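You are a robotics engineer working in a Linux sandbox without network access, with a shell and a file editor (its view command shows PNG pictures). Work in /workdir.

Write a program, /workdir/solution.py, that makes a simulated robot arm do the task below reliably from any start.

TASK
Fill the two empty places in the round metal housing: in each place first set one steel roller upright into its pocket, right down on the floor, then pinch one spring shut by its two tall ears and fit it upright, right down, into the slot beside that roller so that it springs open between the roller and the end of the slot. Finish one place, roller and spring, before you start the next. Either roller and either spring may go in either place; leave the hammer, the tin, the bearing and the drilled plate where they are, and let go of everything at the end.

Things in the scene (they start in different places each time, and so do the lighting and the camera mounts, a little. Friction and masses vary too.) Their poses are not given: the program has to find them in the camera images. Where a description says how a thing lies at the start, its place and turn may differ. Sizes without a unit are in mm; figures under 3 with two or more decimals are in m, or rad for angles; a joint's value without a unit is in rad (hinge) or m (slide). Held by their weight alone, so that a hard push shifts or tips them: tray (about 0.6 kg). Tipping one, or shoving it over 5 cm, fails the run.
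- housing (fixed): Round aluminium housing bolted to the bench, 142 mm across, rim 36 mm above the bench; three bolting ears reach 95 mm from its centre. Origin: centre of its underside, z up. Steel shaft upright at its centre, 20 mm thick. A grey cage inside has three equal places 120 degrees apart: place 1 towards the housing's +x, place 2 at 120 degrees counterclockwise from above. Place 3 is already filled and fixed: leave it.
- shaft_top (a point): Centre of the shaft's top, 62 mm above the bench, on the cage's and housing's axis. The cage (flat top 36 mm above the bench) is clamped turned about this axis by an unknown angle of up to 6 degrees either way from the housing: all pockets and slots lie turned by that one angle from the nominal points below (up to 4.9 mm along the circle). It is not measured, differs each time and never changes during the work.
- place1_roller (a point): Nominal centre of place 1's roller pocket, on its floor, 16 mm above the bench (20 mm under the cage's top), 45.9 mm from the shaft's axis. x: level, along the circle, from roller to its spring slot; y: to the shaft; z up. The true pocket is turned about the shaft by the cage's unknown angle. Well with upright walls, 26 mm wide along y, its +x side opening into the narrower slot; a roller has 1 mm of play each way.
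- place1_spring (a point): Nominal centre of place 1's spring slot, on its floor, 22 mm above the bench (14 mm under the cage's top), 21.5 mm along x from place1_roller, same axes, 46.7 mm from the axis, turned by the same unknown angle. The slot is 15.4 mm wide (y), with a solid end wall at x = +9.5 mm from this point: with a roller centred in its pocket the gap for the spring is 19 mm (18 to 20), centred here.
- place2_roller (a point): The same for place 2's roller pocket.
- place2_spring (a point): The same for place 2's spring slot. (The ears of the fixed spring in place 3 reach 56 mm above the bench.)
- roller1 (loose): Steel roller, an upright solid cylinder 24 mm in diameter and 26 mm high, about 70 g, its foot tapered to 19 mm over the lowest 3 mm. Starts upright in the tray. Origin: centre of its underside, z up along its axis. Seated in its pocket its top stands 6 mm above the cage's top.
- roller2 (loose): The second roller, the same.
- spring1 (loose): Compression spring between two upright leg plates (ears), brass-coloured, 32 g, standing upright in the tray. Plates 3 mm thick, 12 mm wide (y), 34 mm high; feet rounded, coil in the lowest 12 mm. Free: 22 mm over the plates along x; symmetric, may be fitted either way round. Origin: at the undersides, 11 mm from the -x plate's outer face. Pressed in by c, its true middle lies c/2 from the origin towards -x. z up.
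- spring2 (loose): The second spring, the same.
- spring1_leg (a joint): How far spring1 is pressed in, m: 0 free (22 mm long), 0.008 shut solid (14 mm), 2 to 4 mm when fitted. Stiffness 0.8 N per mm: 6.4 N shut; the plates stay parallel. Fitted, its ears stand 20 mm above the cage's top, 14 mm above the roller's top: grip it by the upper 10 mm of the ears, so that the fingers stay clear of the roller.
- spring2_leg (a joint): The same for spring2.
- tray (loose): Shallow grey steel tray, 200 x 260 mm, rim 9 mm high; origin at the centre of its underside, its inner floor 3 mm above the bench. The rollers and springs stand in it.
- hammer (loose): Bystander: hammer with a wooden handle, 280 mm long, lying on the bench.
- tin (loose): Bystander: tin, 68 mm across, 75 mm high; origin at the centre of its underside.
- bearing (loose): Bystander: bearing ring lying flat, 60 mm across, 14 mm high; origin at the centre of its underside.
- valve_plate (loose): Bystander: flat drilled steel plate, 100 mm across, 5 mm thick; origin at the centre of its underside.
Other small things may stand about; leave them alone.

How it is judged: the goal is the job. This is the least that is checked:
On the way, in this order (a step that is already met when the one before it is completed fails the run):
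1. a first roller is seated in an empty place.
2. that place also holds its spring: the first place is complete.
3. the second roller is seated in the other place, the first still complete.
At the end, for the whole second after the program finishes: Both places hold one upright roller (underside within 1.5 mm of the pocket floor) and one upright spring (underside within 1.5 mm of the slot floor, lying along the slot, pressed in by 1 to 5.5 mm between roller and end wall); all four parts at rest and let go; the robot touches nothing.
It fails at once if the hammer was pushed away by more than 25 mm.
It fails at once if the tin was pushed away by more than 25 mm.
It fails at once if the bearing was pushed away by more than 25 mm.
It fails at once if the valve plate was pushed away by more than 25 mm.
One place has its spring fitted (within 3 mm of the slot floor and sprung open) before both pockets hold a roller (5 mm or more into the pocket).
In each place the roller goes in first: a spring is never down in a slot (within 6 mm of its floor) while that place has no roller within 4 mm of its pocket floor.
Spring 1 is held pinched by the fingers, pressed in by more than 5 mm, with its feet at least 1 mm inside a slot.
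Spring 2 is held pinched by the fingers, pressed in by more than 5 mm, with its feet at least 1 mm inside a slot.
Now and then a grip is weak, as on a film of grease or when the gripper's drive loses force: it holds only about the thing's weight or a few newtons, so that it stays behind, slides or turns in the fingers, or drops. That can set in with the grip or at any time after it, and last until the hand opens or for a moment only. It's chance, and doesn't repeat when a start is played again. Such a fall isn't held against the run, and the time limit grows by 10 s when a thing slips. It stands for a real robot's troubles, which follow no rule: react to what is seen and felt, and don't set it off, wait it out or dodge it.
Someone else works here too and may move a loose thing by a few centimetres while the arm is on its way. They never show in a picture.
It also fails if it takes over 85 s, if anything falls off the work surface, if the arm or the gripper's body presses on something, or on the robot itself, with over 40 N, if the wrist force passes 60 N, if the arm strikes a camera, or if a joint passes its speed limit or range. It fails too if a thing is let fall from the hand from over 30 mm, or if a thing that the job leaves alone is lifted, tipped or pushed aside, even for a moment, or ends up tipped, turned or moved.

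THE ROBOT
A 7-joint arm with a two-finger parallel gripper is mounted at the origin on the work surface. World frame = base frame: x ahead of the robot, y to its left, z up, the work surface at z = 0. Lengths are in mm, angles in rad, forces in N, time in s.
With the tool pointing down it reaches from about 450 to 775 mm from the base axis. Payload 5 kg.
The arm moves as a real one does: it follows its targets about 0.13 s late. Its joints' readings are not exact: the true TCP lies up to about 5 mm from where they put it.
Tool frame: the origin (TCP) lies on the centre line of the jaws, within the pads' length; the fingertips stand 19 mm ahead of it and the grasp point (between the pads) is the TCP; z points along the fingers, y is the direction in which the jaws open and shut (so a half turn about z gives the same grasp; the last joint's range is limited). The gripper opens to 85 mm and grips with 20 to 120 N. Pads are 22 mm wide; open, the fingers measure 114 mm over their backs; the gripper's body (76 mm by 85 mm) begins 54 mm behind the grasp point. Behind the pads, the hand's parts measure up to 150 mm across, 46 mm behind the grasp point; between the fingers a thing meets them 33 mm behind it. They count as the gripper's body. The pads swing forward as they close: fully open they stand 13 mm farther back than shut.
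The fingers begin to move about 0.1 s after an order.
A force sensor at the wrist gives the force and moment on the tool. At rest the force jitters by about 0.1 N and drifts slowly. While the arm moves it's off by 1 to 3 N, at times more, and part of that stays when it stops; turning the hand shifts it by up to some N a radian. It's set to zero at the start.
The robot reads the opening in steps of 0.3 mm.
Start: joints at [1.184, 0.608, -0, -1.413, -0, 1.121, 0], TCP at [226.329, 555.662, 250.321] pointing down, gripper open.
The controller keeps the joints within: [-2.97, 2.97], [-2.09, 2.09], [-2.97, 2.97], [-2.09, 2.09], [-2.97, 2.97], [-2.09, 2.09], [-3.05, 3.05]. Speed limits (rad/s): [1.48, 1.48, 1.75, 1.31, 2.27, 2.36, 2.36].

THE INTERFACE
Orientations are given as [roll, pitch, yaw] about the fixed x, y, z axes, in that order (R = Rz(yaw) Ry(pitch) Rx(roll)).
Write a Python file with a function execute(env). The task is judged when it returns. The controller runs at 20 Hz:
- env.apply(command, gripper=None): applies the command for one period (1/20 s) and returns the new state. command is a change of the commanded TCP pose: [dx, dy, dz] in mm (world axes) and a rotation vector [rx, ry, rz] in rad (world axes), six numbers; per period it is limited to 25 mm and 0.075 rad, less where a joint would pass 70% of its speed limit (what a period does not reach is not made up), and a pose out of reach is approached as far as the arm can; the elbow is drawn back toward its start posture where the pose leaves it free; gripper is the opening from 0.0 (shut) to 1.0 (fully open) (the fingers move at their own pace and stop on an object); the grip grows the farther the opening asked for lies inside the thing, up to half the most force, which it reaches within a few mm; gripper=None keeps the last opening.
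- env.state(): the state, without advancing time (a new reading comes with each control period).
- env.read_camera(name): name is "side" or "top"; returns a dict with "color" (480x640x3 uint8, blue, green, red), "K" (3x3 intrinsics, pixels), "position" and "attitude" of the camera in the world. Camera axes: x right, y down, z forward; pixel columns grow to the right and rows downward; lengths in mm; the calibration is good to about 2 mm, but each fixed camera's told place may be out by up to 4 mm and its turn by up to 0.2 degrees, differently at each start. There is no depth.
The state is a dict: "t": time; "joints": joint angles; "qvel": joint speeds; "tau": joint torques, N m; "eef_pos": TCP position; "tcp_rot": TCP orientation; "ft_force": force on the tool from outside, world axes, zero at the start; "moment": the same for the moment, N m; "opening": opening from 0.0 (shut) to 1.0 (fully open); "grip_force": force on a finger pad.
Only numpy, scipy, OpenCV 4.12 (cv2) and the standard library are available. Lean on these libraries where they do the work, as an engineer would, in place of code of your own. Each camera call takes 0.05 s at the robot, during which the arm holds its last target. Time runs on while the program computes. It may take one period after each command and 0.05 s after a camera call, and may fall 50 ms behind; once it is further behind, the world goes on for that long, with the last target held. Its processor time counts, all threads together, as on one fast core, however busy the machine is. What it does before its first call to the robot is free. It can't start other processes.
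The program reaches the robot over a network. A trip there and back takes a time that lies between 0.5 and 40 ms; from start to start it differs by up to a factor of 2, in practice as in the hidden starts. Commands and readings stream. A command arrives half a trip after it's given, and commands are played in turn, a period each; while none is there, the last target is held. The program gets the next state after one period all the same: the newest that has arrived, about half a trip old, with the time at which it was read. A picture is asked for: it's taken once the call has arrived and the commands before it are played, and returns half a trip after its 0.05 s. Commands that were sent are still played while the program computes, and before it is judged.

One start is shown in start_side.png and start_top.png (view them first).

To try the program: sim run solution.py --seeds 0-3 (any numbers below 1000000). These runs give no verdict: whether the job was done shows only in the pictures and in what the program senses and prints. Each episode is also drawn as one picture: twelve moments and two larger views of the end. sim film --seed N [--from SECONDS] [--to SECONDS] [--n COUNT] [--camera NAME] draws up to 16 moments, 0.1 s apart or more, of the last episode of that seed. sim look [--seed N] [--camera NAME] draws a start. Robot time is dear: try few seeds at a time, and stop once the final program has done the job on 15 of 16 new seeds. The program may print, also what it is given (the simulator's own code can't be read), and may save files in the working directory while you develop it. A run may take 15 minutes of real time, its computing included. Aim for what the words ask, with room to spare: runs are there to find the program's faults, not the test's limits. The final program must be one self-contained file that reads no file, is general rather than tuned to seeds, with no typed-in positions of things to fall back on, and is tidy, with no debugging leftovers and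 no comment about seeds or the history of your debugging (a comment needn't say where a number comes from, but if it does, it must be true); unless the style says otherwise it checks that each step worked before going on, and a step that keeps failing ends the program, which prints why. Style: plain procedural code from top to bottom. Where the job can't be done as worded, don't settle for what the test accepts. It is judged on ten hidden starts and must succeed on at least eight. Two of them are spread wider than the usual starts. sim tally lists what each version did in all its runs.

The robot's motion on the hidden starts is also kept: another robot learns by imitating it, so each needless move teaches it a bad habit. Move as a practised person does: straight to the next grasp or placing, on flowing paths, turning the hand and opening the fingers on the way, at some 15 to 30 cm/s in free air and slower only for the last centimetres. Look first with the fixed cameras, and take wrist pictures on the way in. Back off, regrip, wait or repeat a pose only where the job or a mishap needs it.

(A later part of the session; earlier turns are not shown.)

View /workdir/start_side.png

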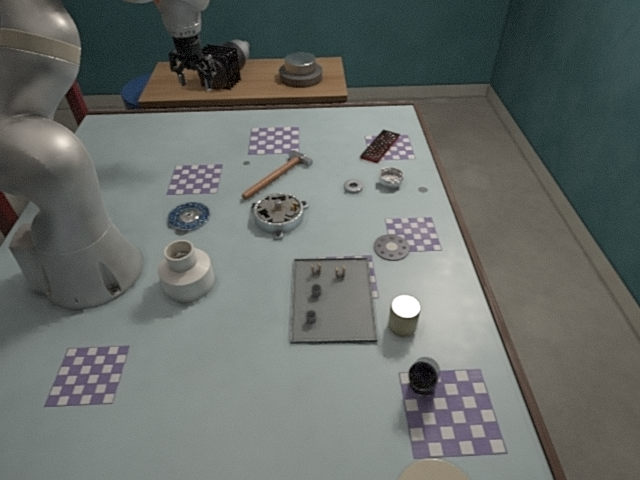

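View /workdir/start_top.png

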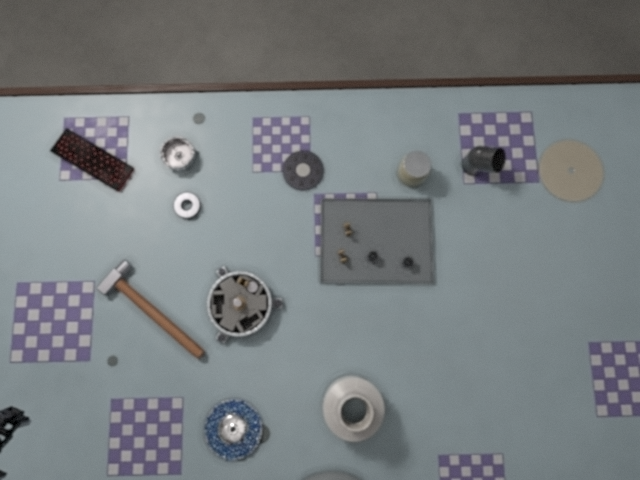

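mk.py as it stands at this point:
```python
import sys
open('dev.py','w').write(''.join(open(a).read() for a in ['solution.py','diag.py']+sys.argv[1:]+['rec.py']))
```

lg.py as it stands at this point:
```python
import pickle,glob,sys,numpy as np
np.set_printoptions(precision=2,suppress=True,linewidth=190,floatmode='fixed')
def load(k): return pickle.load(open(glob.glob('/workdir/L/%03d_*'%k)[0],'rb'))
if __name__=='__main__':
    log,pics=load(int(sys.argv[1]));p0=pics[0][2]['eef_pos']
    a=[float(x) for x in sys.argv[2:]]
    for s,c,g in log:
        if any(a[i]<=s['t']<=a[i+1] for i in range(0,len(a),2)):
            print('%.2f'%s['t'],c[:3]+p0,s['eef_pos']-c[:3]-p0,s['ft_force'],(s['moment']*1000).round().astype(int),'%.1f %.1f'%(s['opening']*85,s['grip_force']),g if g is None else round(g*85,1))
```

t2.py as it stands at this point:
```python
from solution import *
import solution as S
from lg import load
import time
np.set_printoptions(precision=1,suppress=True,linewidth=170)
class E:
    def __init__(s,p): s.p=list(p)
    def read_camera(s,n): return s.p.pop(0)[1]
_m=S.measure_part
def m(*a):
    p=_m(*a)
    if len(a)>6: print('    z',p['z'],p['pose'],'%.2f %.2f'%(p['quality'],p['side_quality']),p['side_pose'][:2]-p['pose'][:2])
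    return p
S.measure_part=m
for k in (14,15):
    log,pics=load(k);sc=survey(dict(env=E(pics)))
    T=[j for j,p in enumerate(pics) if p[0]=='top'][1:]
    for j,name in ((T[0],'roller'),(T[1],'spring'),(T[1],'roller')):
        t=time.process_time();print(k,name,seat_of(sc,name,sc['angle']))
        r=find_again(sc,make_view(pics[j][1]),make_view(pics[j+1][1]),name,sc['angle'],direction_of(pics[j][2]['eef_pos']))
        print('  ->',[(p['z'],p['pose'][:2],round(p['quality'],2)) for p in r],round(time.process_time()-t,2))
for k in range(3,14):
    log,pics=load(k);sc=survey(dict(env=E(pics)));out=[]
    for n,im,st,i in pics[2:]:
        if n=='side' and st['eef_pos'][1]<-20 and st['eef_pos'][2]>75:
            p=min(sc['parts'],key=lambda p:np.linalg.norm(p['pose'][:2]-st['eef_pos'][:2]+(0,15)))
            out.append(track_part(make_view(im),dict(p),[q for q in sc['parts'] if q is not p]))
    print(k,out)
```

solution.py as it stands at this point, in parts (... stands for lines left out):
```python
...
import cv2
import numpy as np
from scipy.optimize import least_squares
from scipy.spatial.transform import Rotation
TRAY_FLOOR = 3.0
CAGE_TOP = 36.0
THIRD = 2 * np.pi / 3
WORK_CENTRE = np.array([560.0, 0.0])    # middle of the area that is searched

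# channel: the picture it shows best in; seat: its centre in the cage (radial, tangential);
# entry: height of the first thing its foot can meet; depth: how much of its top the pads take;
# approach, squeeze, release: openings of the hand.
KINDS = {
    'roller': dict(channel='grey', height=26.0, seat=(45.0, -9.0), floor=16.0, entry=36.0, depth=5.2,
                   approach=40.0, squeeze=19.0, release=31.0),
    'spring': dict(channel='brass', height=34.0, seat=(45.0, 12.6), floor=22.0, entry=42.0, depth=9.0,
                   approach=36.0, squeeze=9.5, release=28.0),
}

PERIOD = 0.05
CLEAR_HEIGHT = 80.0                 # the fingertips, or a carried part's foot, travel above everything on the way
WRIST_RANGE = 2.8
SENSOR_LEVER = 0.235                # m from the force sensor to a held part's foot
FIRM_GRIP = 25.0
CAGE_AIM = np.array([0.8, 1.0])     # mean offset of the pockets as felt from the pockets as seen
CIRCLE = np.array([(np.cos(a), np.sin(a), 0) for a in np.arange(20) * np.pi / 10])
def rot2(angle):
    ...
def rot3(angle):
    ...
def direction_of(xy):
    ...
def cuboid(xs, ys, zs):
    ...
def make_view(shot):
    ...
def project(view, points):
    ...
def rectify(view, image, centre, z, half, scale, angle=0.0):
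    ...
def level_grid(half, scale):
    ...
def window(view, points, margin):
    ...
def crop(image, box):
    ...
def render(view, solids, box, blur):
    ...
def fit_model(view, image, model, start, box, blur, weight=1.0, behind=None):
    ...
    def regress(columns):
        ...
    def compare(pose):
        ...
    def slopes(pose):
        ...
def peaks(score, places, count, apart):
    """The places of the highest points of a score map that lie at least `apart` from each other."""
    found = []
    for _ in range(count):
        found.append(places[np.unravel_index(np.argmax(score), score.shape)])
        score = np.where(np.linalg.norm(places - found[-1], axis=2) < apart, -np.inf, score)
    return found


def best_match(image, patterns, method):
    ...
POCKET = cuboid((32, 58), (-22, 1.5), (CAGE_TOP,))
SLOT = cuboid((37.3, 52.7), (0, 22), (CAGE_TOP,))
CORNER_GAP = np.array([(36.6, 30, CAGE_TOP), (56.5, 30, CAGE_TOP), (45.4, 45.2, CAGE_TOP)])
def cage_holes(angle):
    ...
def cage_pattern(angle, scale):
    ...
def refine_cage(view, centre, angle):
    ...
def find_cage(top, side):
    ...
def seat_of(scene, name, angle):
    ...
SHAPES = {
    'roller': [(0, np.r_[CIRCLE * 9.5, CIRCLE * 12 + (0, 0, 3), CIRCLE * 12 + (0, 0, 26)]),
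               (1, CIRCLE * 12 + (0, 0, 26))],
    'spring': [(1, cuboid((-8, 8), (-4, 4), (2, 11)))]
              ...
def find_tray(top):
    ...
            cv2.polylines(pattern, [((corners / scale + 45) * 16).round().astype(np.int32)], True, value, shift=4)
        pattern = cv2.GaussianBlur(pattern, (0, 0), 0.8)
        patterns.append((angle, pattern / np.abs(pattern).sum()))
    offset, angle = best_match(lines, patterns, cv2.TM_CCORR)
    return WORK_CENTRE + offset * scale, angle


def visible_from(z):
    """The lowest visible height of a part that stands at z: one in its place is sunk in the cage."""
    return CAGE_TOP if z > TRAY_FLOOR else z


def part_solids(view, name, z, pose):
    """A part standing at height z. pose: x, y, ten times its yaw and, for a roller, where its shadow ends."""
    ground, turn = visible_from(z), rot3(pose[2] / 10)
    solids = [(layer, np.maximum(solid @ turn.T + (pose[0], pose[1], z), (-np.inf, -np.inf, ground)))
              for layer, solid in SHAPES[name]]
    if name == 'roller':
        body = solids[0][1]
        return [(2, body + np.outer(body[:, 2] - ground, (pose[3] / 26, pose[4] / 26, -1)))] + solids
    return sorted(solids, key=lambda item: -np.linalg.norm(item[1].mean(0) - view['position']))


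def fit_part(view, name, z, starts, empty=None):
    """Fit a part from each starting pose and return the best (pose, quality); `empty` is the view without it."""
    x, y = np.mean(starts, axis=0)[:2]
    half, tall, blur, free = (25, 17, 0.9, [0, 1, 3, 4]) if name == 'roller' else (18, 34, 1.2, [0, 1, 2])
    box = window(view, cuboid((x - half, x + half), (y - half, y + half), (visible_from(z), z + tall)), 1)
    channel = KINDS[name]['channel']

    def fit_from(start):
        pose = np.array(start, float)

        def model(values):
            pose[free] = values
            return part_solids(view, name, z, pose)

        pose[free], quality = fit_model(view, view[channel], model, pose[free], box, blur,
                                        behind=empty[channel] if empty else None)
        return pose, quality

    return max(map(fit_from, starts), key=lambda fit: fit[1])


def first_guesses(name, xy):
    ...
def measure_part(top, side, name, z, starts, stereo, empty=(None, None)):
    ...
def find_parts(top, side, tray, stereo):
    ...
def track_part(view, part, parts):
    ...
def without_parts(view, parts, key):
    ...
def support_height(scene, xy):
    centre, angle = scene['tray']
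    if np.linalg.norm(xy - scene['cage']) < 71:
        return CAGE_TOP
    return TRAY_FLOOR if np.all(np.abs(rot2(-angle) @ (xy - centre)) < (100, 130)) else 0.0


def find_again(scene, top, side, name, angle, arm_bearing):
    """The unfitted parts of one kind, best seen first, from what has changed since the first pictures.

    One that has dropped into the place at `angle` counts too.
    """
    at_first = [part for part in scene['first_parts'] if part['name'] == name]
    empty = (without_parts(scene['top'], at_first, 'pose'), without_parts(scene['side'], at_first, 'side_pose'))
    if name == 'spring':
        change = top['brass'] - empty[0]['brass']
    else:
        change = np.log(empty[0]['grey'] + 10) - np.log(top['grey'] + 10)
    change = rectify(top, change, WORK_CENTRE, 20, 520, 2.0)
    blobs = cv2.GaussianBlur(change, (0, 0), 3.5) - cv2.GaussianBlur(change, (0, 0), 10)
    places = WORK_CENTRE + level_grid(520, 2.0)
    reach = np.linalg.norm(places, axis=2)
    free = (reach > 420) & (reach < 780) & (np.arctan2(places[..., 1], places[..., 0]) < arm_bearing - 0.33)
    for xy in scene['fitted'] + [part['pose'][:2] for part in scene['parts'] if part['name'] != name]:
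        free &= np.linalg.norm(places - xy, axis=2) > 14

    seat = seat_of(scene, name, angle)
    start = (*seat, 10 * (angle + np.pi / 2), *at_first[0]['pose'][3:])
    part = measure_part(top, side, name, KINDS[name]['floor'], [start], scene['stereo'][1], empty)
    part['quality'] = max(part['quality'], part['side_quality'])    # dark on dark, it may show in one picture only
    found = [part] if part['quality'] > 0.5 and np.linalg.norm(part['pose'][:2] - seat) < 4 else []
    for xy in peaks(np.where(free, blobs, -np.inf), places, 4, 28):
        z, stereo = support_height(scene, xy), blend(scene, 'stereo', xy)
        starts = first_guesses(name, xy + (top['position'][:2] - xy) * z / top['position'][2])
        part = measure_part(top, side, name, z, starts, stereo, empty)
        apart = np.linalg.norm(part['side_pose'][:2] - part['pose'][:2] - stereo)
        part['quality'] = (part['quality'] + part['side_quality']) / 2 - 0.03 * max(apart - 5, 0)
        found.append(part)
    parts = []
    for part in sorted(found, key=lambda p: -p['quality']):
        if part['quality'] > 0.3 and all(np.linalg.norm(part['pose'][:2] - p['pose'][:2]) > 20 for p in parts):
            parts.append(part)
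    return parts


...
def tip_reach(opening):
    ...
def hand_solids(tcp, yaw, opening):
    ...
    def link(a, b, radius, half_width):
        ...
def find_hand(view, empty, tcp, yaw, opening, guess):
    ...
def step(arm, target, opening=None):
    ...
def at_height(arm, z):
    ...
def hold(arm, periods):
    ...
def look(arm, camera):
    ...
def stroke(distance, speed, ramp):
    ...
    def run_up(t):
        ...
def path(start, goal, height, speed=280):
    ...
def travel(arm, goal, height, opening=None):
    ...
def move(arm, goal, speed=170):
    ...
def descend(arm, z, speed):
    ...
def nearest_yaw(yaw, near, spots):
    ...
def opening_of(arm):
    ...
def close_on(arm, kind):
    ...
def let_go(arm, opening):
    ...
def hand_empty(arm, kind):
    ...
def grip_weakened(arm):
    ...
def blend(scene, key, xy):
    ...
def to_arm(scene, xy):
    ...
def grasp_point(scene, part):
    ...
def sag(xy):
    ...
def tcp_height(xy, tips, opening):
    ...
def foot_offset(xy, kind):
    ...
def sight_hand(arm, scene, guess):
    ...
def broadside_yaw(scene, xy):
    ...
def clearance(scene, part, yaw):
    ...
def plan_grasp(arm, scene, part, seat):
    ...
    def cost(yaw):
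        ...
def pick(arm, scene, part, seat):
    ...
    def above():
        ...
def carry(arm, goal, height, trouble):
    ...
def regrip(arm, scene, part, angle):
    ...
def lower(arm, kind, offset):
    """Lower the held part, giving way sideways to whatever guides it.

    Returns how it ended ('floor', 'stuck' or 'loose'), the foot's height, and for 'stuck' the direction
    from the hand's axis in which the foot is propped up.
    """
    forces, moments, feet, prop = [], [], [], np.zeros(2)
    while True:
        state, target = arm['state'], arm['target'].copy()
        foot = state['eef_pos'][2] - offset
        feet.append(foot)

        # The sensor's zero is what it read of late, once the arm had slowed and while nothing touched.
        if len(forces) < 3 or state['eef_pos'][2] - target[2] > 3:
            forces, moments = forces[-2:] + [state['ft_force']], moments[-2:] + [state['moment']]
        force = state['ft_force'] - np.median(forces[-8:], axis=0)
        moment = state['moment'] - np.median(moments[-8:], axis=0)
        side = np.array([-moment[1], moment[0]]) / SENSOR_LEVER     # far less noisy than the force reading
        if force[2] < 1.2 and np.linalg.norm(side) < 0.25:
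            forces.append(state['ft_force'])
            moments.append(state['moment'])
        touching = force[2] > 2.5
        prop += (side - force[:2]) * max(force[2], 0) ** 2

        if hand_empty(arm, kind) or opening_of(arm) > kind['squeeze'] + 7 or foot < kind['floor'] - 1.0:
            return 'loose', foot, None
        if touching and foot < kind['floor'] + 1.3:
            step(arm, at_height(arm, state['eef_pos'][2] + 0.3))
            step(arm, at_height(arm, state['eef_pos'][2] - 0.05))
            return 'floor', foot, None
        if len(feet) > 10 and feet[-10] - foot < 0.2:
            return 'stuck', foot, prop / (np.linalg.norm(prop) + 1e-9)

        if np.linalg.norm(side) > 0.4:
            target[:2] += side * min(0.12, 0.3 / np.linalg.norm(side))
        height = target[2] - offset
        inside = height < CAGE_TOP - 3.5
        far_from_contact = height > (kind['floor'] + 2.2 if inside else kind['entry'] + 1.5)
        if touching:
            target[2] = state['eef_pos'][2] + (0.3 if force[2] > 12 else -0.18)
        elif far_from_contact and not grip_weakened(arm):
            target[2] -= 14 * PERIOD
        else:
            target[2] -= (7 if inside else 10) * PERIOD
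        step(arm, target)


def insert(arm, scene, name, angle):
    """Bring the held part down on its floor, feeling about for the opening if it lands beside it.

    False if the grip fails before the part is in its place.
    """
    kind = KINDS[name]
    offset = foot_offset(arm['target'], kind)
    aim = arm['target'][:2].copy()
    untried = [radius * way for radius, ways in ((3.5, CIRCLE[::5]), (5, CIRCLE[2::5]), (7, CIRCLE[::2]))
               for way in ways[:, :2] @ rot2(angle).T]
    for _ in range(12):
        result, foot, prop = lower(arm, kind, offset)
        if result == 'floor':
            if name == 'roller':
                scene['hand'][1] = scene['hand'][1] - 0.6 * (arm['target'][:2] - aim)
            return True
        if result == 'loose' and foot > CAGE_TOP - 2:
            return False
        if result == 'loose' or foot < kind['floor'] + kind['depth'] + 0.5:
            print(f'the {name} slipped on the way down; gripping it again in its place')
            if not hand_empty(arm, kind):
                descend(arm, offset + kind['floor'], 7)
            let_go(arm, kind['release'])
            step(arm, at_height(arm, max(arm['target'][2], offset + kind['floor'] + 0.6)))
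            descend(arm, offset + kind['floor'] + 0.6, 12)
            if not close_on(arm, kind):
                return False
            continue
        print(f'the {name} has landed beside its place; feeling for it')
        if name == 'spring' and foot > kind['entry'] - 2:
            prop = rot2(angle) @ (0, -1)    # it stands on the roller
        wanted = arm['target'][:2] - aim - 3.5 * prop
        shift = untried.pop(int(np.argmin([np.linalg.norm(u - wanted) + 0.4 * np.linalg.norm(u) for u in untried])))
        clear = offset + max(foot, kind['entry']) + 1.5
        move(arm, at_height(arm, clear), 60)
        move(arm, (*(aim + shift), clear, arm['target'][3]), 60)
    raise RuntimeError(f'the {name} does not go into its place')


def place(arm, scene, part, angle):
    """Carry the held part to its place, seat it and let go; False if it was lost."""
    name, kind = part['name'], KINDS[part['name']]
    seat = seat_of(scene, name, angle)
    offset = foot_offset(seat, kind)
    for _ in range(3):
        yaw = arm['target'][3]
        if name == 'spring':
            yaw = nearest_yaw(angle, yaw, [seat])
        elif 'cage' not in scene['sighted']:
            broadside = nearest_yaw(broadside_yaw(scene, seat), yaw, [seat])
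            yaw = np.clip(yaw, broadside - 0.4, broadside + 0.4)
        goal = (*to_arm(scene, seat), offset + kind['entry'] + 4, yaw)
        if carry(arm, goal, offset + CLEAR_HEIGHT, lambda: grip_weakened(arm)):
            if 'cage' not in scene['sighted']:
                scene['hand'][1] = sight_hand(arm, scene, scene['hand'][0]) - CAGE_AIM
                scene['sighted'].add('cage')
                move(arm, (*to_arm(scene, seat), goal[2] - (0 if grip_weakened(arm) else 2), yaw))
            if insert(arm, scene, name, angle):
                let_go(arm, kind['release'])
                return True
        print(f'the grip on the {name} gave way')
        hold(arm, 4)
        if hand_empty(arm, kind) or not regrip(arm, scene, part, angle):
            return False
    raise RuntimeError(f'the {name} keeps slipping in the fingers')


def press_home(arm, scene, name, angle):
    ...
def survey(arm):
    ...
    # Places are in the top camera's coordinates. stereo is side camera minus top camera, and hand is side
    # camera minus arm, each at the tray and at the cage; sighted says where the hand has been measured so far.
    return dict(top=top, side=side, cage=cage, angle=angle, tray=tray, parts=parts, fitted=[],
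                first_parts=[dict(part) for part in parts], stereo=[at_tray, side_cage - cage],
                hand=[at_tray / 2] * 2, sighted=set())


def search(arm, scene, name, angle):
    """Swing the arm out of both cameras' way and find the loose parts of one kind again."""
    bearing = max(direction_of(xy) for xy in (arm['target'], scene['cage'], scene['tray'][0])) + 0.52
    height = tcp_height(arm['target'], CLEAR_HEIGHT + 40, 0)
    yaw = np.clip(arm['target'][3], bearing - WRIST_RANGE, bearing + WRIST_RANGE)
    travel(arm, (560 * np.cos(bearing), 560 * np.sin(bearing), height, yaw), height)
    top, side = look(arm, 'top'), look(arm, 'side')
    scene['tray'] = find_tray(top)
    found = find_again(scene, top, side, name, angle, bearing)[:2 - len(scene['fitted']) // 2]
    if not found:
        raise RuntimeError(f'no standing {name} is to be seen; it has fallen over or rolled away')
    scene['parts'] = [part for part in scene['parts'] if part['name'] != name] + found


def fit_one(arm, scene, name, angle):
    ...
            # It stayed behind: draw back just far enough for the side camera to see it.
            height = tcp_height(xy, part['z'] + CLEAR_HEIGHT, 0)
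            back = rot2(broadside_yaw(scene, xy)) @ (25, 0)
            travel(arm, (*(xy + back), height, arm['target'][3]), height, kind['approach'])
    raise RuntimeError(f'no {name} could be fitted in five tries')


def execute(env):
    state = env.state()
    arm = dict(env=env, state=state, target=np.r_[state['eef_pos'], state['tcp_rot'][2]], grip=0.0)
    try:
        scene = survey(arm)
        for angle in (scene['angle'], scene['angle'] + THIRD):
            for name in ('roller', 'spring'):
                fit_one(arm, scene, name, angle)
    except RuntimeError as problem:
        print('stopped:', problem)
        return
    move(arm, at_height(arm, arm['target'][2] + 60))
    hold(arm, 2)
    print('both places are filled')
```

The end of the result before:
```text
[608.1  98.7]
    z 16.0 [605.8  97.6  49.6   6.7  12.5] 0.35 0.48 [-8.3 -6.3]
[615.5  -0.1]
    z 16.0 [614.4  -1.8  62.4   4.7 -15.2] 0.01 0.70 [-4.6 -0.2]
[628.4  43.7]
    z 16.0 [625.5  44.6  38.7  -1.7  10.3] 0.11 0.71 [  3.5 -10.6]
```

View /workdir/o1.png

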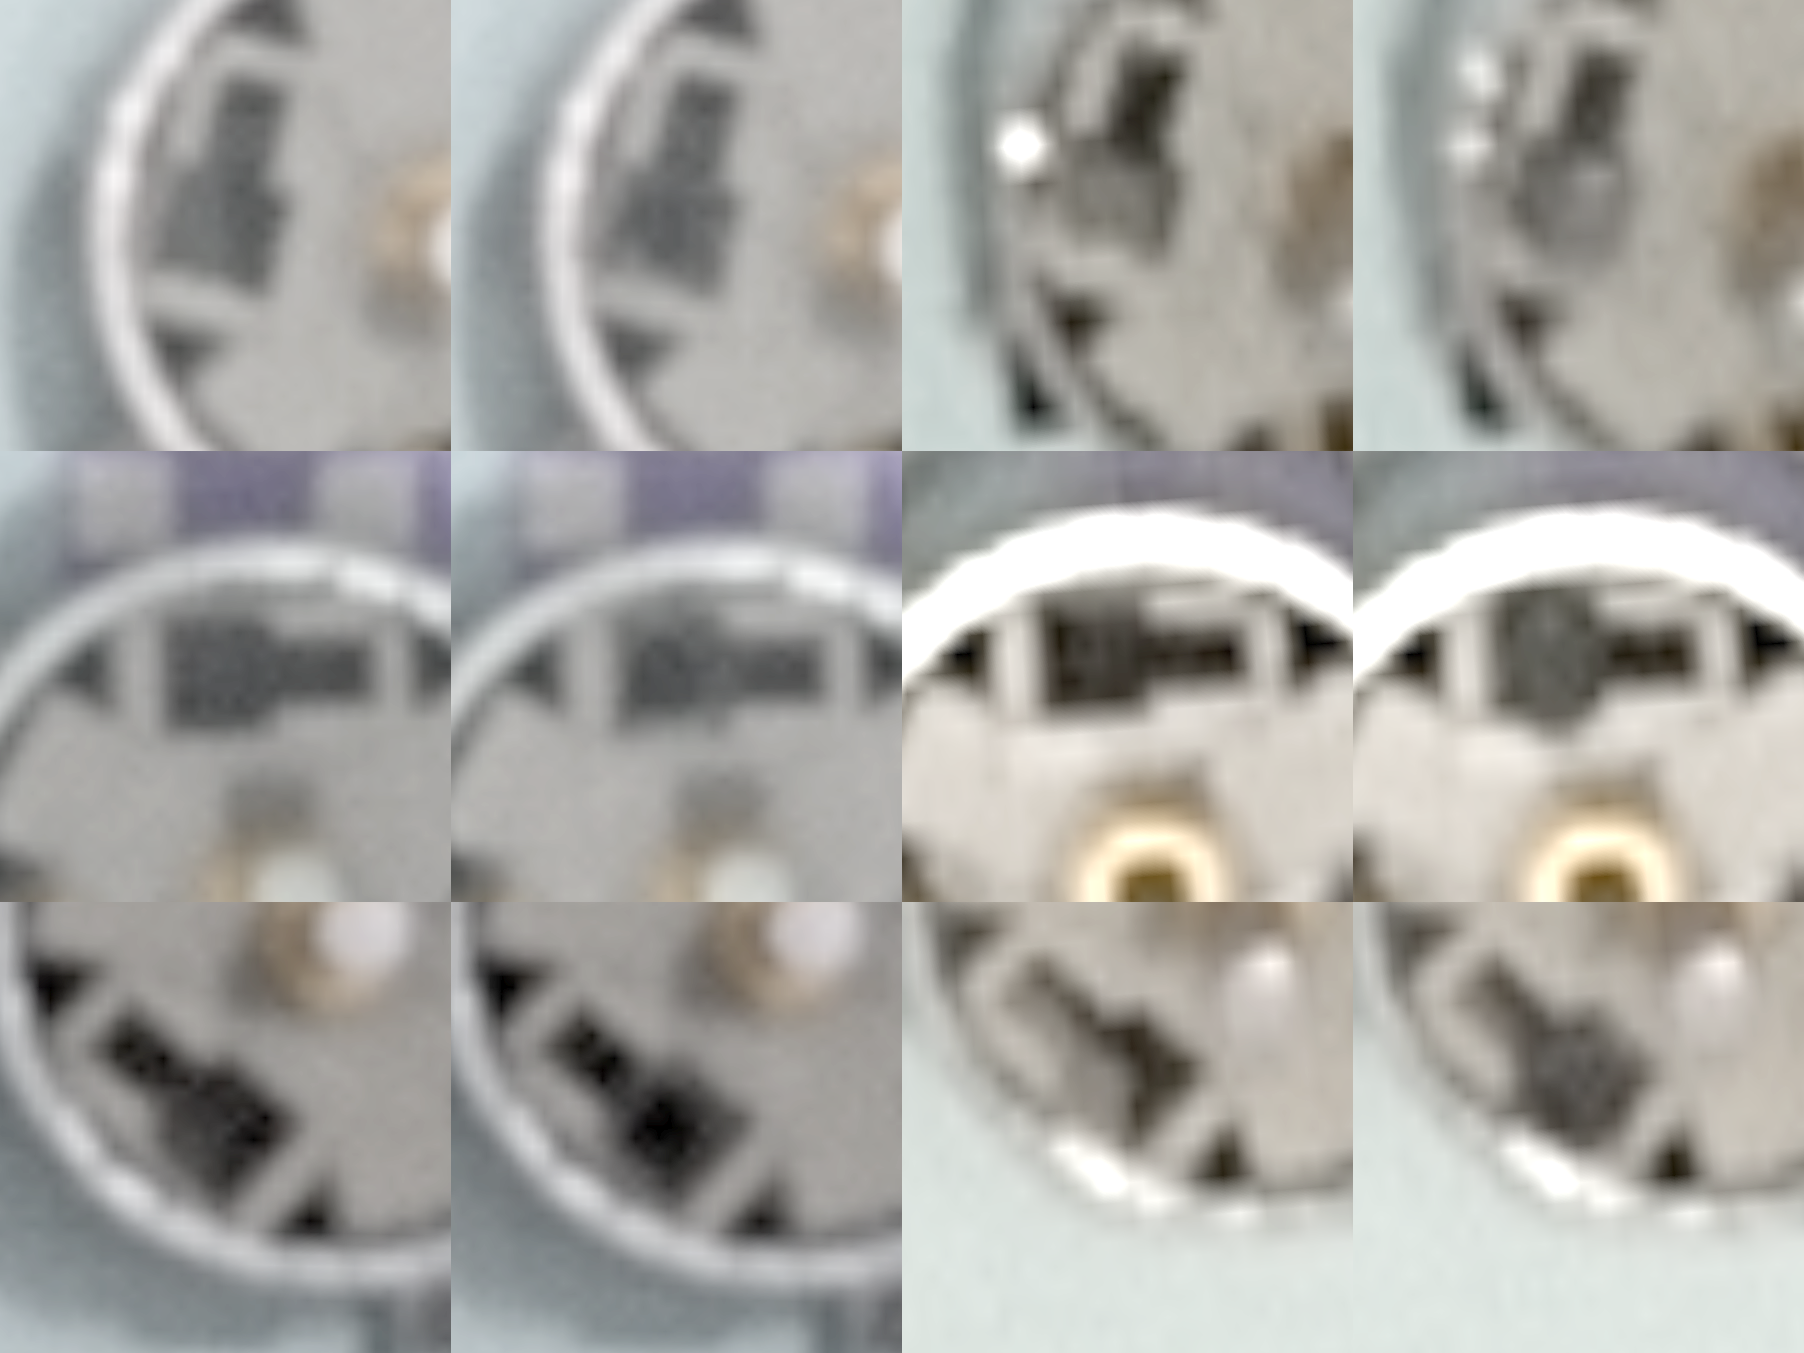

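```bash
cd /workdir; python3 - <<'E'
s=open('solution.py').read()
def rep(a,b):
    global s
    assert s.count(a)==1,a
    s=s.replace(a,b)
a=s.index("    seat = seat_of(scene, name, angle)\n    start = (*seat");b=s.index("    for xy in peaks(np.where(free")
s=s[:a]+"    found = []\n"+s[b:]
rep('''def find_again(scene, top, side, name, angle, arm_bearing):
    """The unfitted parts of one kind, best seen first, from what has changed since the first pictures.

    One that has dropped into the place at `angle` counts too.
    """''','''def find_again(scene, top, side, name, arm_bearing):
    """The standing parts of one kind, best seen first, from what has changed since the first pictures."""''')
a=s.index("def visible_from");b=s.index("def fit_part")
s=s[:a]+'''def part_solids(view, name, z, pose):
    """A part standing at height z. pose: x, y, ten times its yaw and, for a roller, where its shadow ends."""
    turn = rot3(pose[2] / 10)
    solids = [(layer, solid @ turn.T + (pose[0], pose[1], z)) for layer, solid in SHAPES[name]]
    if name == 'roller':
        body = solids[0][1]
        return [(2, body + np.outer(body[:, 2] - z, (pose[3] / 26, pose[4] / 26, -1)))] + solids
    return sorted(solids, key=lambda item: -np.linalg.norm(item[1].mean(0) - view['position']))


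'''+s[b:]
rep("(visible_from(z), z + tall)","(z, z + tall)")
rep('''# approach, squeeze, release: openings of the hand.''','''# spare: how far below the seated height the hand can go; approach, squeeze, release: openings of the hand;
# probes: rounds of offsets (radial, tangential) to try when it lands beside its place.''')
rep('''                   approach=40.0, squeeze=19.0, release=31.0),''','''                   spare=1.0, approach=40.0, squeeze=19.0, release=31.0,
                   probes=[[(4.5, 0), (2.2, 3.9), (-2.2, 3.9), (-4.5, 0), (-2.2, -3.9), (2.2, -3.9)],
                           [(7, 4), (0, 8), (-7, 4), (-7, -4), (0, -8), (7, -4)]]),''')
rep('''                   approach=36.0, squeeze=9.5, release=28.0),''','''                   spare=4.0, approach=36.0, squeeze=9.5, release=28.0,
                   probes=[[(3.5, 0), (-3.5, 0)], [(0, -3)], [(6.5, 0), (-6.5, 0)], [(3.5, -3), (-3.5, -3)]]),''')
rep("foot < kind['floor'] - 1.0:","foot < kind['floor'] - kind['spare']:")
a=s.index("def insert(");b=s.index("def place(")
s=s[:a]+'''def insert(arm, scene, name, angle):
    """Bring the held part down on its floor, feeling about for the opening if it lands beside it.

    False if the grip fails before the part is in its place.
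    """
    kind = KINDS[name]
    offset = foot_offset(arm['target'], kind)
    aim = centre = arm['target'][:2].copy()
    untried = [(rank, rot2(angle) @ probe) for rank, probes in enumerate(kind['probes']) for probe in probes]
    for _ in range(14):
        result, foot, prop = lower(arm, kind, offset)
        if result == 'floor':
            if name == 'roller':    # where the pocket guided it to improves the aim for what follows
                scene['hand'][1] = scene['hand'][1] - 0.6 * (arm['target'][:2] - aim)
            return True
        if result == 'loose' and foot > CAGE_TOP - 2:
            return False
        if result == 'loose' or foot < kind['floor'] + kind['depth'] + 0.5:
            print(f'the {name} slipped on the way down; gripping it again in its place')
            if not hand_empty(arm, kind):
                descend(arm, offset + kind['floor'], 7)
            let_go(arm, kind['release'])
            grip = offset + kind['floor'] + 0.6
            step(arm, at_height(arm, max(arm['target'][2], grip)))
            descend(arm, grip, 12)
            if not close_on(arm, kind):
                return False
            continue
        if not untried:
            break
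        print(f'the {name} has landed beside its place; feeling for it')
        if name == 'spring' and foot > kind['entry'] - 2:    # it stands on the roller
            spot = centre = arm['target'][:2] + rot2(angle) @ (0, 3)
        else:
            away = arm['target'][:2] - 4 * prop
            costs = [(rank, np.linalg.norm(centre + shift - away)) for rank, shift in untried]
            spot = centre + untried.pop(costs.index(min(costs)))[1]
        move(arm, at_height(arm, offset + max(foot, CAGE_TOP) + 1.5), 60)
        move(arm, np.r_[spot, arm['target'][2:]], 60)
    raise RuntimeError(f'the {name} does not go into its place')


'''+s[b:]
a=s.index("def search(");b=s.index("def execute(")
s=s[:a]+'''def search(arm, scene, name):
    """Swing the arm out of both cameras' way and find the standing parts of one kind again."""
    bearing = max(direction_of(xy) for xy in (arm['target'], scene['cage'], scene['tray'][0])) + 0.52
    height = tcp_height(arm['target'], CLEAR_HEIGHT + 40, 0)
    yaw = np.clip(arm['target'][3], bearing - WRIST_RANGE, bearing + WRIST_RANGE)
    travel(arm, (560 * np.cos(bearing), 560 * np.sin(bearing), height, yaw), height)
    top, side = look(arm, 'top'), look(arm, 'side')
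    scene['tray'] = find_tray(top)
    return find_again(scene, top, side, name, bearing)


def recover(arm, scene, part, angle, was_held):
    """After a failed grasp or a drop, bring the list of loose parts up to date; True if the part is fitted after all."""
    name, hand = part['name'], arm['state']['eef_pos'][:2]
    seat, xy = seat_of(scene, name, angle), grasp_point(scene, part)
    let_go(arm, KINDS[name]['release'])
    if was_held and np.linalg.norm(hand - xy) < 15:
        # It stayed behind: draw back just far enough for the side camera to see it.
        height = tcp_height(xy, part['z'] + CLEAR_HEIGHT, 0)
        back = rot2(broadside_yaw(scene, xy)) @ (25, 0)
        travel(arm, (*(xy + back), height, arm['target'][3]), height, KINDS[name]['approach'])
        return False

    # A part that has dropped into its place hardly shows there, so that is tested by feel.
    found = search(arm, scene, name)
    beside = any(4 < np.linalg.norm(p['pose'][:2] - seat) < 60 for p in found)
    fitted = np.linalg.norm(hand - to_arm(scene, seat)) < 30 and not beside and press_home(arm, scene, name, angle)
    if fitted:
        found = [p for p in found if np.linalg.norm(p['pose'][:2] - seat) > 4]
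    left = 2 - len(scene['fitted']) // 2 - fitted
    scene['parts'] = [p for p in scene['parts'] if p['name'] != name] + found[:left]
    return fitted


def fit_one(arm, scene, name, angle):
    """Fit one roller or spring into the place at `angle`, starting again after a mishap."""
    seat, misses = seat_of(scene, name, angle), 0
    for _ in range(5):
        parts = [part for part in scene['parts'] if part['name'] == name]
        if not parts:
            raise RuntimeError(f'no standing {name} is to be seen; it has fallen over or rolled away')
        part = min(parts, key=lambda p: plan_grasp(arm, scene, p, seat))
        held = pick(arm, scene, part, seat)
        misses += not held
        if misses == 3:
            raise RuntimeError(f'the {name} cannot be gripped; it may have fallen over')
        if held and place(arm, scene, part, angle) or recover(arm, scene, part, angle, held):
            scene['parts'] = [p for p in scene['parts'] if p is not part]
            scene['fitted'].append(seat)
            print(f"{name} fitted at {arm['state']['t']:.1f} s")
            return
    raise RuntimeError(f'no {name} could be fitted in five tries')


'''+s[b:]
open('solution.py','w').write(s)
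E
echo "NUDGE=[0,1,2,3];FAULTS=[(0,'weak',39,25,3),(1,'weak',31,21,3),(3,'weak',78,17,2)]" > cfg.py; python3 mk.py cfg.py faults.py; sim run dev.py --seeds 15
echo "NUDGE=[];FAULTS=[(0,'weak',79,23,2),(1,'aim',4.5,-3),(2,'weak',79,25,3),(3,'weak',45,23,3)]" > cfg.py; python3 mk.py cfg.py faults.py; sim run dev.py --seeds 17
```

```text
seed 15: ran (48.0 s, 1.41 s of it while the program computed)
  peaks (forces smoothed over 0.04 s; joint_speed as a share of its limit): {'wrist_N': 14.58, 'joint_speed': 0.46}
  printed:
       NUDGE roller [ 648.14 -111.35] [ 17.63 -24.27   0.  ]
       NUDGE roller [ 588.04 -246.5 ] [-28.53   9.27   0.  ]
       NUDGE spring [ 649.4  -276.82] [17.63 24.27  0.  ]
       NUDGE spring [ 547.32 -129.33] [17.63 24.27  0.  ]
    the roller has moved; following it
       WEAK 9.1833
       9.5 lower loose 20.06 [0. 0.] None grip 0
    the grip on the roller gave way
       found [(3.0, array([ 588.15, -246.63]), 0.94), (3.0, array([ 646.6 , -272.96]), 0.77), (3.0, array([ 540.32, -119.54]), 0.68)]
       16.0 lower floor 0.80 [0. 0.] None grip 49
    roller fitted at 16.2 s
       WEAK 23.025
       23.2 lower loose 5.76 [-1.   -0.15] None grip 0
    the spring slipped on the way down; gripping it again in its place
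       25.0 lower floor 0.61 [0. 0.] None grip 51
    spring fitted at 25.3 s
       33.1 lower floor 0.33 [-0.86  0.85] None grip 51
    roller fitted at 33.3 s
       WEAK 38.9417
    the grip on the spring gave way
       45.6 lower floor 0.25 [0. 0.] None grip 52
    spring fitted at 45.9 s
    both places are filled
    log 18 397227
seed 15 drawn, picture: /workdir/pics/film_29_15.png
1 run
seed 17: ran (56.35 s, 1.05 s of it while the program computed)
  peaks (forces smoothed over 0.04 s; joint_speed as a share of its limit): {'wrist_N': 30.57, 'joint_speed': 0.32}
  printed:
    the grip on the roller gave way
       WEAK 11.1
    the grip on the roller gave way
       18.2 lower floor 0.18 [0. 0.] None grip 53
    roller fitted at 18.5 s
       AIM [ 0.91 -5.33]
       25.7 lower stuck 14.13 [-0.52  0.14] [-0.19 -0.98] grip 52
    the spring has landed beside its place; feeling for it
       27.8 lower floor 0.26 [0. 0.] None grip 52
    spring fitted at 28.1 s
       WEAK 33.8417
    the grip on the roller gave way
       found [(36.0, array([545.17, 116.35]), 0.35), (36.0, array([552.96,  78.04]), 0.32)]
       40.7 lower floor -0.26 [0.73 0.36] None grip 54
    roller fitted at 41.0 s
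       WEAK 47.025
       47.2 lower loose 20.01 [0. 0.] None grip 1
    the grip on the spring gave way
       found [(36.0, array([609.7 ,  98.58]), 0.92), (36.0, array([567.49, 169.62]), 0.78)]
       54.0 lower floor 0.54 [0. 0.] None grip 28
    spring fitted at 54.3 s
    both places are filled
    log 19 430068
seed 17 drawn, picture: /workdir/pics/film_30_17.png
1 run
```

```bash
cd /workdir; cat > t4.py <<'E'
exec(open('t2.py').read().split('for k in (14,15)')[0])
log,pics=load(19);sc=survey(dict(env=E(pics)));print([seat_of(sc,n,sc['angle']+k*THIRD) for k in (0,1) for n in KINDS])
T=[j for j,p in enumerate(pics) if p[0]=='top']
ims=[np.hstack([rectify(make_view(pics[j+i][1]),pics[j+i][1]['color'],sc['cage'],40,90,.3)[::-1] for j in T]) for i in (0,1)]
cv2.imwrite('o1.png',np.clip((np.vstack(ims)/255)**.7*320,0,255).astype(np.uint8))
E
python3 t4.py; python3 lg.py 19 39.2 40.8 52.6 54.1 | cut -c1-130
```

View /workdir/o1.png

View /workdir/pics/film_30_17.png

```text
[array([592.6,  84.4]), array([608.2,  99.3]), array([589.7, 163.9]), array([569.0, 170.0])]
39.21 [596.40 162.50  64.94] [-0.03  0.00  1.39] [0.13 0.49 0.84] [-19 -23  15] 34.9 0.0 None
39.26 [596.40 162.50  64.44] [-0.01 -0.01  1.38] [0.63 0.17 0.67] [-29 -16   6] 34.9 0.0 None
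39.31 [596.40 162.50  63.94] [-0.01  0.01  1.37] [0.50 0.21 0.55] [-30   7  17] 34.9 0.0 None
39.36 [596.40 162.50  63.44] [-0.01  0.01  1.37] [0.52 0.42 0.61] [-24   0  14] 34.9 0.0 None
39.41 [596.40 162.50  62.94] [-0.01  0.00  1.36] [0.60 0.49 0.24] [-17  -6  28] 34.9 0.0 None
39.46 [596.40 162.50  62.44] [-0.02  0.01  1.36] [0.81 0.23 0.41] [-23   7  15] 34.9 0.0 None
39.51 [596.40 162.50  61.94] [-0.01  0.00  1.37] [0.55 0.72 0.51] [-37  16  23] 34.9 0.0 None
39.56 [596.40 162.50  61.44] [-0.01  0.01  1.36] [0.25 0.31 0.36] [-16  -6  25] 34.9 0.0 None
39.61 [596.40 162.50  60.94] [-0.01  0.00  1.36] [ 0.38 -0.04  0.37] [-24 -16  14] 34.9 0.0 None
39.66 [596.40 162.50  60.44] [-0.01  0.00  1.36] [0.47 0.31 0.53] [-22 -11  14] 34.9 0.0 None
39.71 [596.40 162.50  59.94] [-0.01  0.00  1.36] [0.15 0.10 0.49] [-34 -11  10] 34.9 0.0 None
39.76 [596.40 162.50  59.44] [-0.01  0.00  1.36] [0.43 0.54 0.44] [-25   3  32] 34.9 0.0 None
39.81 [596.40 162.50  59.24] [-0.01  0.01  1.06] [0.33 0.50 0.87] [-35 -13  28] 34.9 0.0 None
39.86 [596.40 162.50  59.24] [-0.01  0.00  0.62] [-0.06  0.58  0.75] [-34 -24   7] 34.9 0.0 31.7
39.91 [596.40 162.50  59.24] [-0.03  0.00  0.30] [-0.21  0.62  0.44] [-40 -20  16] 34.9 0.0 28.5
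39.96 [596.40 162.50  59.24] [-0.03 -0.00  0.14] [0.06 0.64 0.29] [-26  -6  22] 32.2 0.0 25.4
40.01 [596.40 162.50  59.24] [-0.02  0.00  0.06] [0.11 0.36 0.43] [-25 -12  22] 29.0 0.0 22.2
40.06 [596.40 162.50  59.24] [-0.02  0.01  0.03] [0.12 0.49 0.51] [-22 -14  13] 26.0 0.0 19.0
40.11 [596.40 162.50  59.24] [-0.02  0.00  0.02] [-0.64  0.50  3.93] [-24 116  11] 22.8 7.8 None
40.16 [596.40 162.50  59.24] [0.03 0.03 0.15] [-2.54  0.22 11.86] [-134  632   11] 20.4 46.0 None
40.21 [596.40 162.50  59.24] [0.04 0.04 0.24] [-2.25 -0.12  9.34] [-127  532   13] 20.1 49.0 None
40.26 [596.40 162.50  59.24] [0.04 0.04 0.25] [-2.17  0.01  9.23] [-120  532    0] 20.1 49.0 None
40.31 [596.40 162.50  58.89] [0.05 0.04 0.60] [-0.11  0.71  2.80] [ 16 156  21] 20.1 48.6 None
40.36 [596.59 162.56  58.54] [-0.16 -0.01  0.80] [-1.19  0.37  5.79] [  0 299  12] 20.1 49.7 None
40.41 [596.71 162.63  58.19] [-0.27 -0.07  0.91] [-1.07  0.29  2.06] [  8 157  14] 22.5 12.7 None
40.46 [596.90 162.69  57.84] [-0.41 -0.11  0.93] [-0.66 -0.05  1.03] [ 34 122  12] 23.1 5.1 None
40.51 [597.11 162.77  57.49] [-0.53 -0.15  0.92] [-2.58  0.30  9.94] [ 56 490  -6] 21.9 21.5 None
40.56 [597.13 162.86  57.14] [-0.38 -0.14  1.29] [-8.05 -0.95 23.58] [-289 1782   -5] 20.1 53.3 None
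40.61 [597.13 162.86  58.73] [-0.28 -0.07 -0.40] [-10.86  -1.97  32.02] [-486 2439  -20] 20.1 54.3 None
40.66 [597.13 162.86  58.38] [-0.27 -0.05  0.04] [-10.35  -1.49  25.19] [-450 2267  -25] 20.1 53.7 None
40.71 [597.13 162.86  58.38] [-0.29 -0.02  0.19] [-8.51 -1.09 16.54] [-288 1849  -22] 20.1 53.0 22.8
40.76 [597.13 162.86  58.38] [-0.30  0.01  0.22] [-7.93 -0.83 15.00] [-293 1708  -22] 20.1 52.8 25.6
52.63 [576.14 168.89  75.94] [-0.01  0.01  1.36] [-0.06  0.00  0.57] [-26 -26  15] 31.9 0.0 None
52.68 [576.14 168.89  75.44] [-0.01  0.01  1.36] [ 0.29 -0.13  0.84] [-18 -26   8] 31.9 0.0 None
52.73 [576.14 168.89  74.94] [-0.01  0.01  1.36] [ 0.38 -0.10  0.50] [-20  -5  -9] 31.9 0.0 None
52.78 [576.14 168.89  74.44] [-0.02  0.01  1.36] [0.40 0.20 0.30] [-26   6  14] 31.9 0.0 None
52.83 [576.14 168.89  73.94] [-0.02  0.01  1.36] [0.21 0.10 0.37] [-31   9  13] 31.9 0.0 None
52.88 [576.14 168.89  73.44] [-0.02  0.01  1.36] [0.30 0.04 0.31] [-16   4  13] 31.9 0.0 None
52.93 [576.14 168.89  72.94] [-0.01  0.00  1.36] [ 0.46 -0.26  0.50] [-7  6 -3] 31.9 0.0 None
52.98 [576.14 168.89  72.44] [-0.01  0.00  1.36] [ 0.74 -0.56  0.31] [9 4 4] 31.9 0.0 None
53.03 [576.14 168.89  71.94] [-0.01  0.01  1.36] [ 0.45 -0.29  0.40] [-7  1  1] 31.9 0.0 None
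53.08 [576.14 168.89  71.44] [-0.01  0.02  1.37] [-0.10  0.15  0.48] [-13 -14  17] 31.9 0.0 None
53.13 [576.14 168.89  70.94] [-0.01  0.01  1.36] [0.31 0.51 0.26] [-21  -8  14] 31.9 0.0 None
53.18 [576.14 168.89  70.44] [-0.01  0.01  1.36] [0.39 0.32 0.74] [-30 -11  25] 31.9 0.0 None
53.23 [576.14 168.89  69.94] [-0.01  0.01  1.36] [0.18 0.25 0.91] [-18 -21   8] 31.9 0.0 None
53.28 [576.14 168.89  69.44] [-0.01  0.01  1.36] [ 0.50 -0.02  0.87] [-11 -11   7] 31.9 0.0 None
53.33 [576.14 168.89  69.44] [-0.01  0.01  0.86] [ 0.26 -0.03  0.55] [-17  -9   8] 31.9 0.0 27.4
53.38 [576.14 168.89  69.44] [-0.02  0.00  0.45] [ 0.22 -0.14  0.35] [-2 -8  1] 31.9 0.0 23.0
53.43 [576.14 168.89  69.44] [-0.04 -0.00  0.21] [0.05 0.03 0.17] [-20 -10  -2] 28.7 0.0 18.5
53.48 [576.14 168.89  69.44] [-0.04  0.00  0.09] [0.75 0.44 0.55] [-15 -14  19] 24.2 0.9 14.0
53.53 [576.14 168.89  69.44] [-0.04  0.01  0.06] [-1.05  0.46  2.21] [ 33 232   1] 19.8 2.0 9.5
53.58 [576.14 168.89  69.44] [-0.12  0.04  0.05] [-5.47  1.60  6.76] [ 298 1153    9] 15.4 5.7 None
53.63 [576.14 168.89  69.44] [-0.39  0.17  0.08] [-7.55  2.62 16.00] [ 544 1928   -6] 10.9 20.7 None
53.68 [576.14 168.89  69.44] [-0.48  0.27  0.18] [-8.95  2.85 13.87] [ 548 2188   -5] 10.1 25.7 None
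53.73 [576.14 168.89  69.44] [-0.51  0.29  0.18] [-8.94  2.75 13.48] [ 536 2182    8] 10.1 25.6 None
53.78 [576.14 168.89  69.09] [-0.52  0.29  0.53] [-8.93  2.83 13.52] [ 538 2160   15] 10.1 25.6 None
53.83 [576.14 168.89  68.74] [-0.52  0.29  0.83] [-9.00  2.95 14.61] [ 536 2218   -1] 10.1 26.0 None
53.88 [576.14 168.89  68.39] [-0.49  0.30  1.04] [-9.13  2.53 17.25] [ 533 2305   15] 10.1 27.1 None
53.93 [576.14 168.89  69.72] [-0.46  0.32 -0.48] [-9.65  2.71 20.71] [ 515 2446   10] 10.1 28.5 None
53.98 [576.14 168.89  69.37] [-0.48  0.32 -0.10] [-9.96  2.83 18.32] [ 543 2471   13] 10.1 27.5 None
54.03 [576.14 168.89  69.37] [-0.54  0.33  0.08] [-10.06   2.73  14.89] [ 594 2416    1] 10.1 26.0 14.5
54.08 [576.14 168.89  69.37] [-0.58  0.31  0.12] [-9.75  2.91 14.06] [ 611 2374   -3] 10.1 25.7 19.0
```

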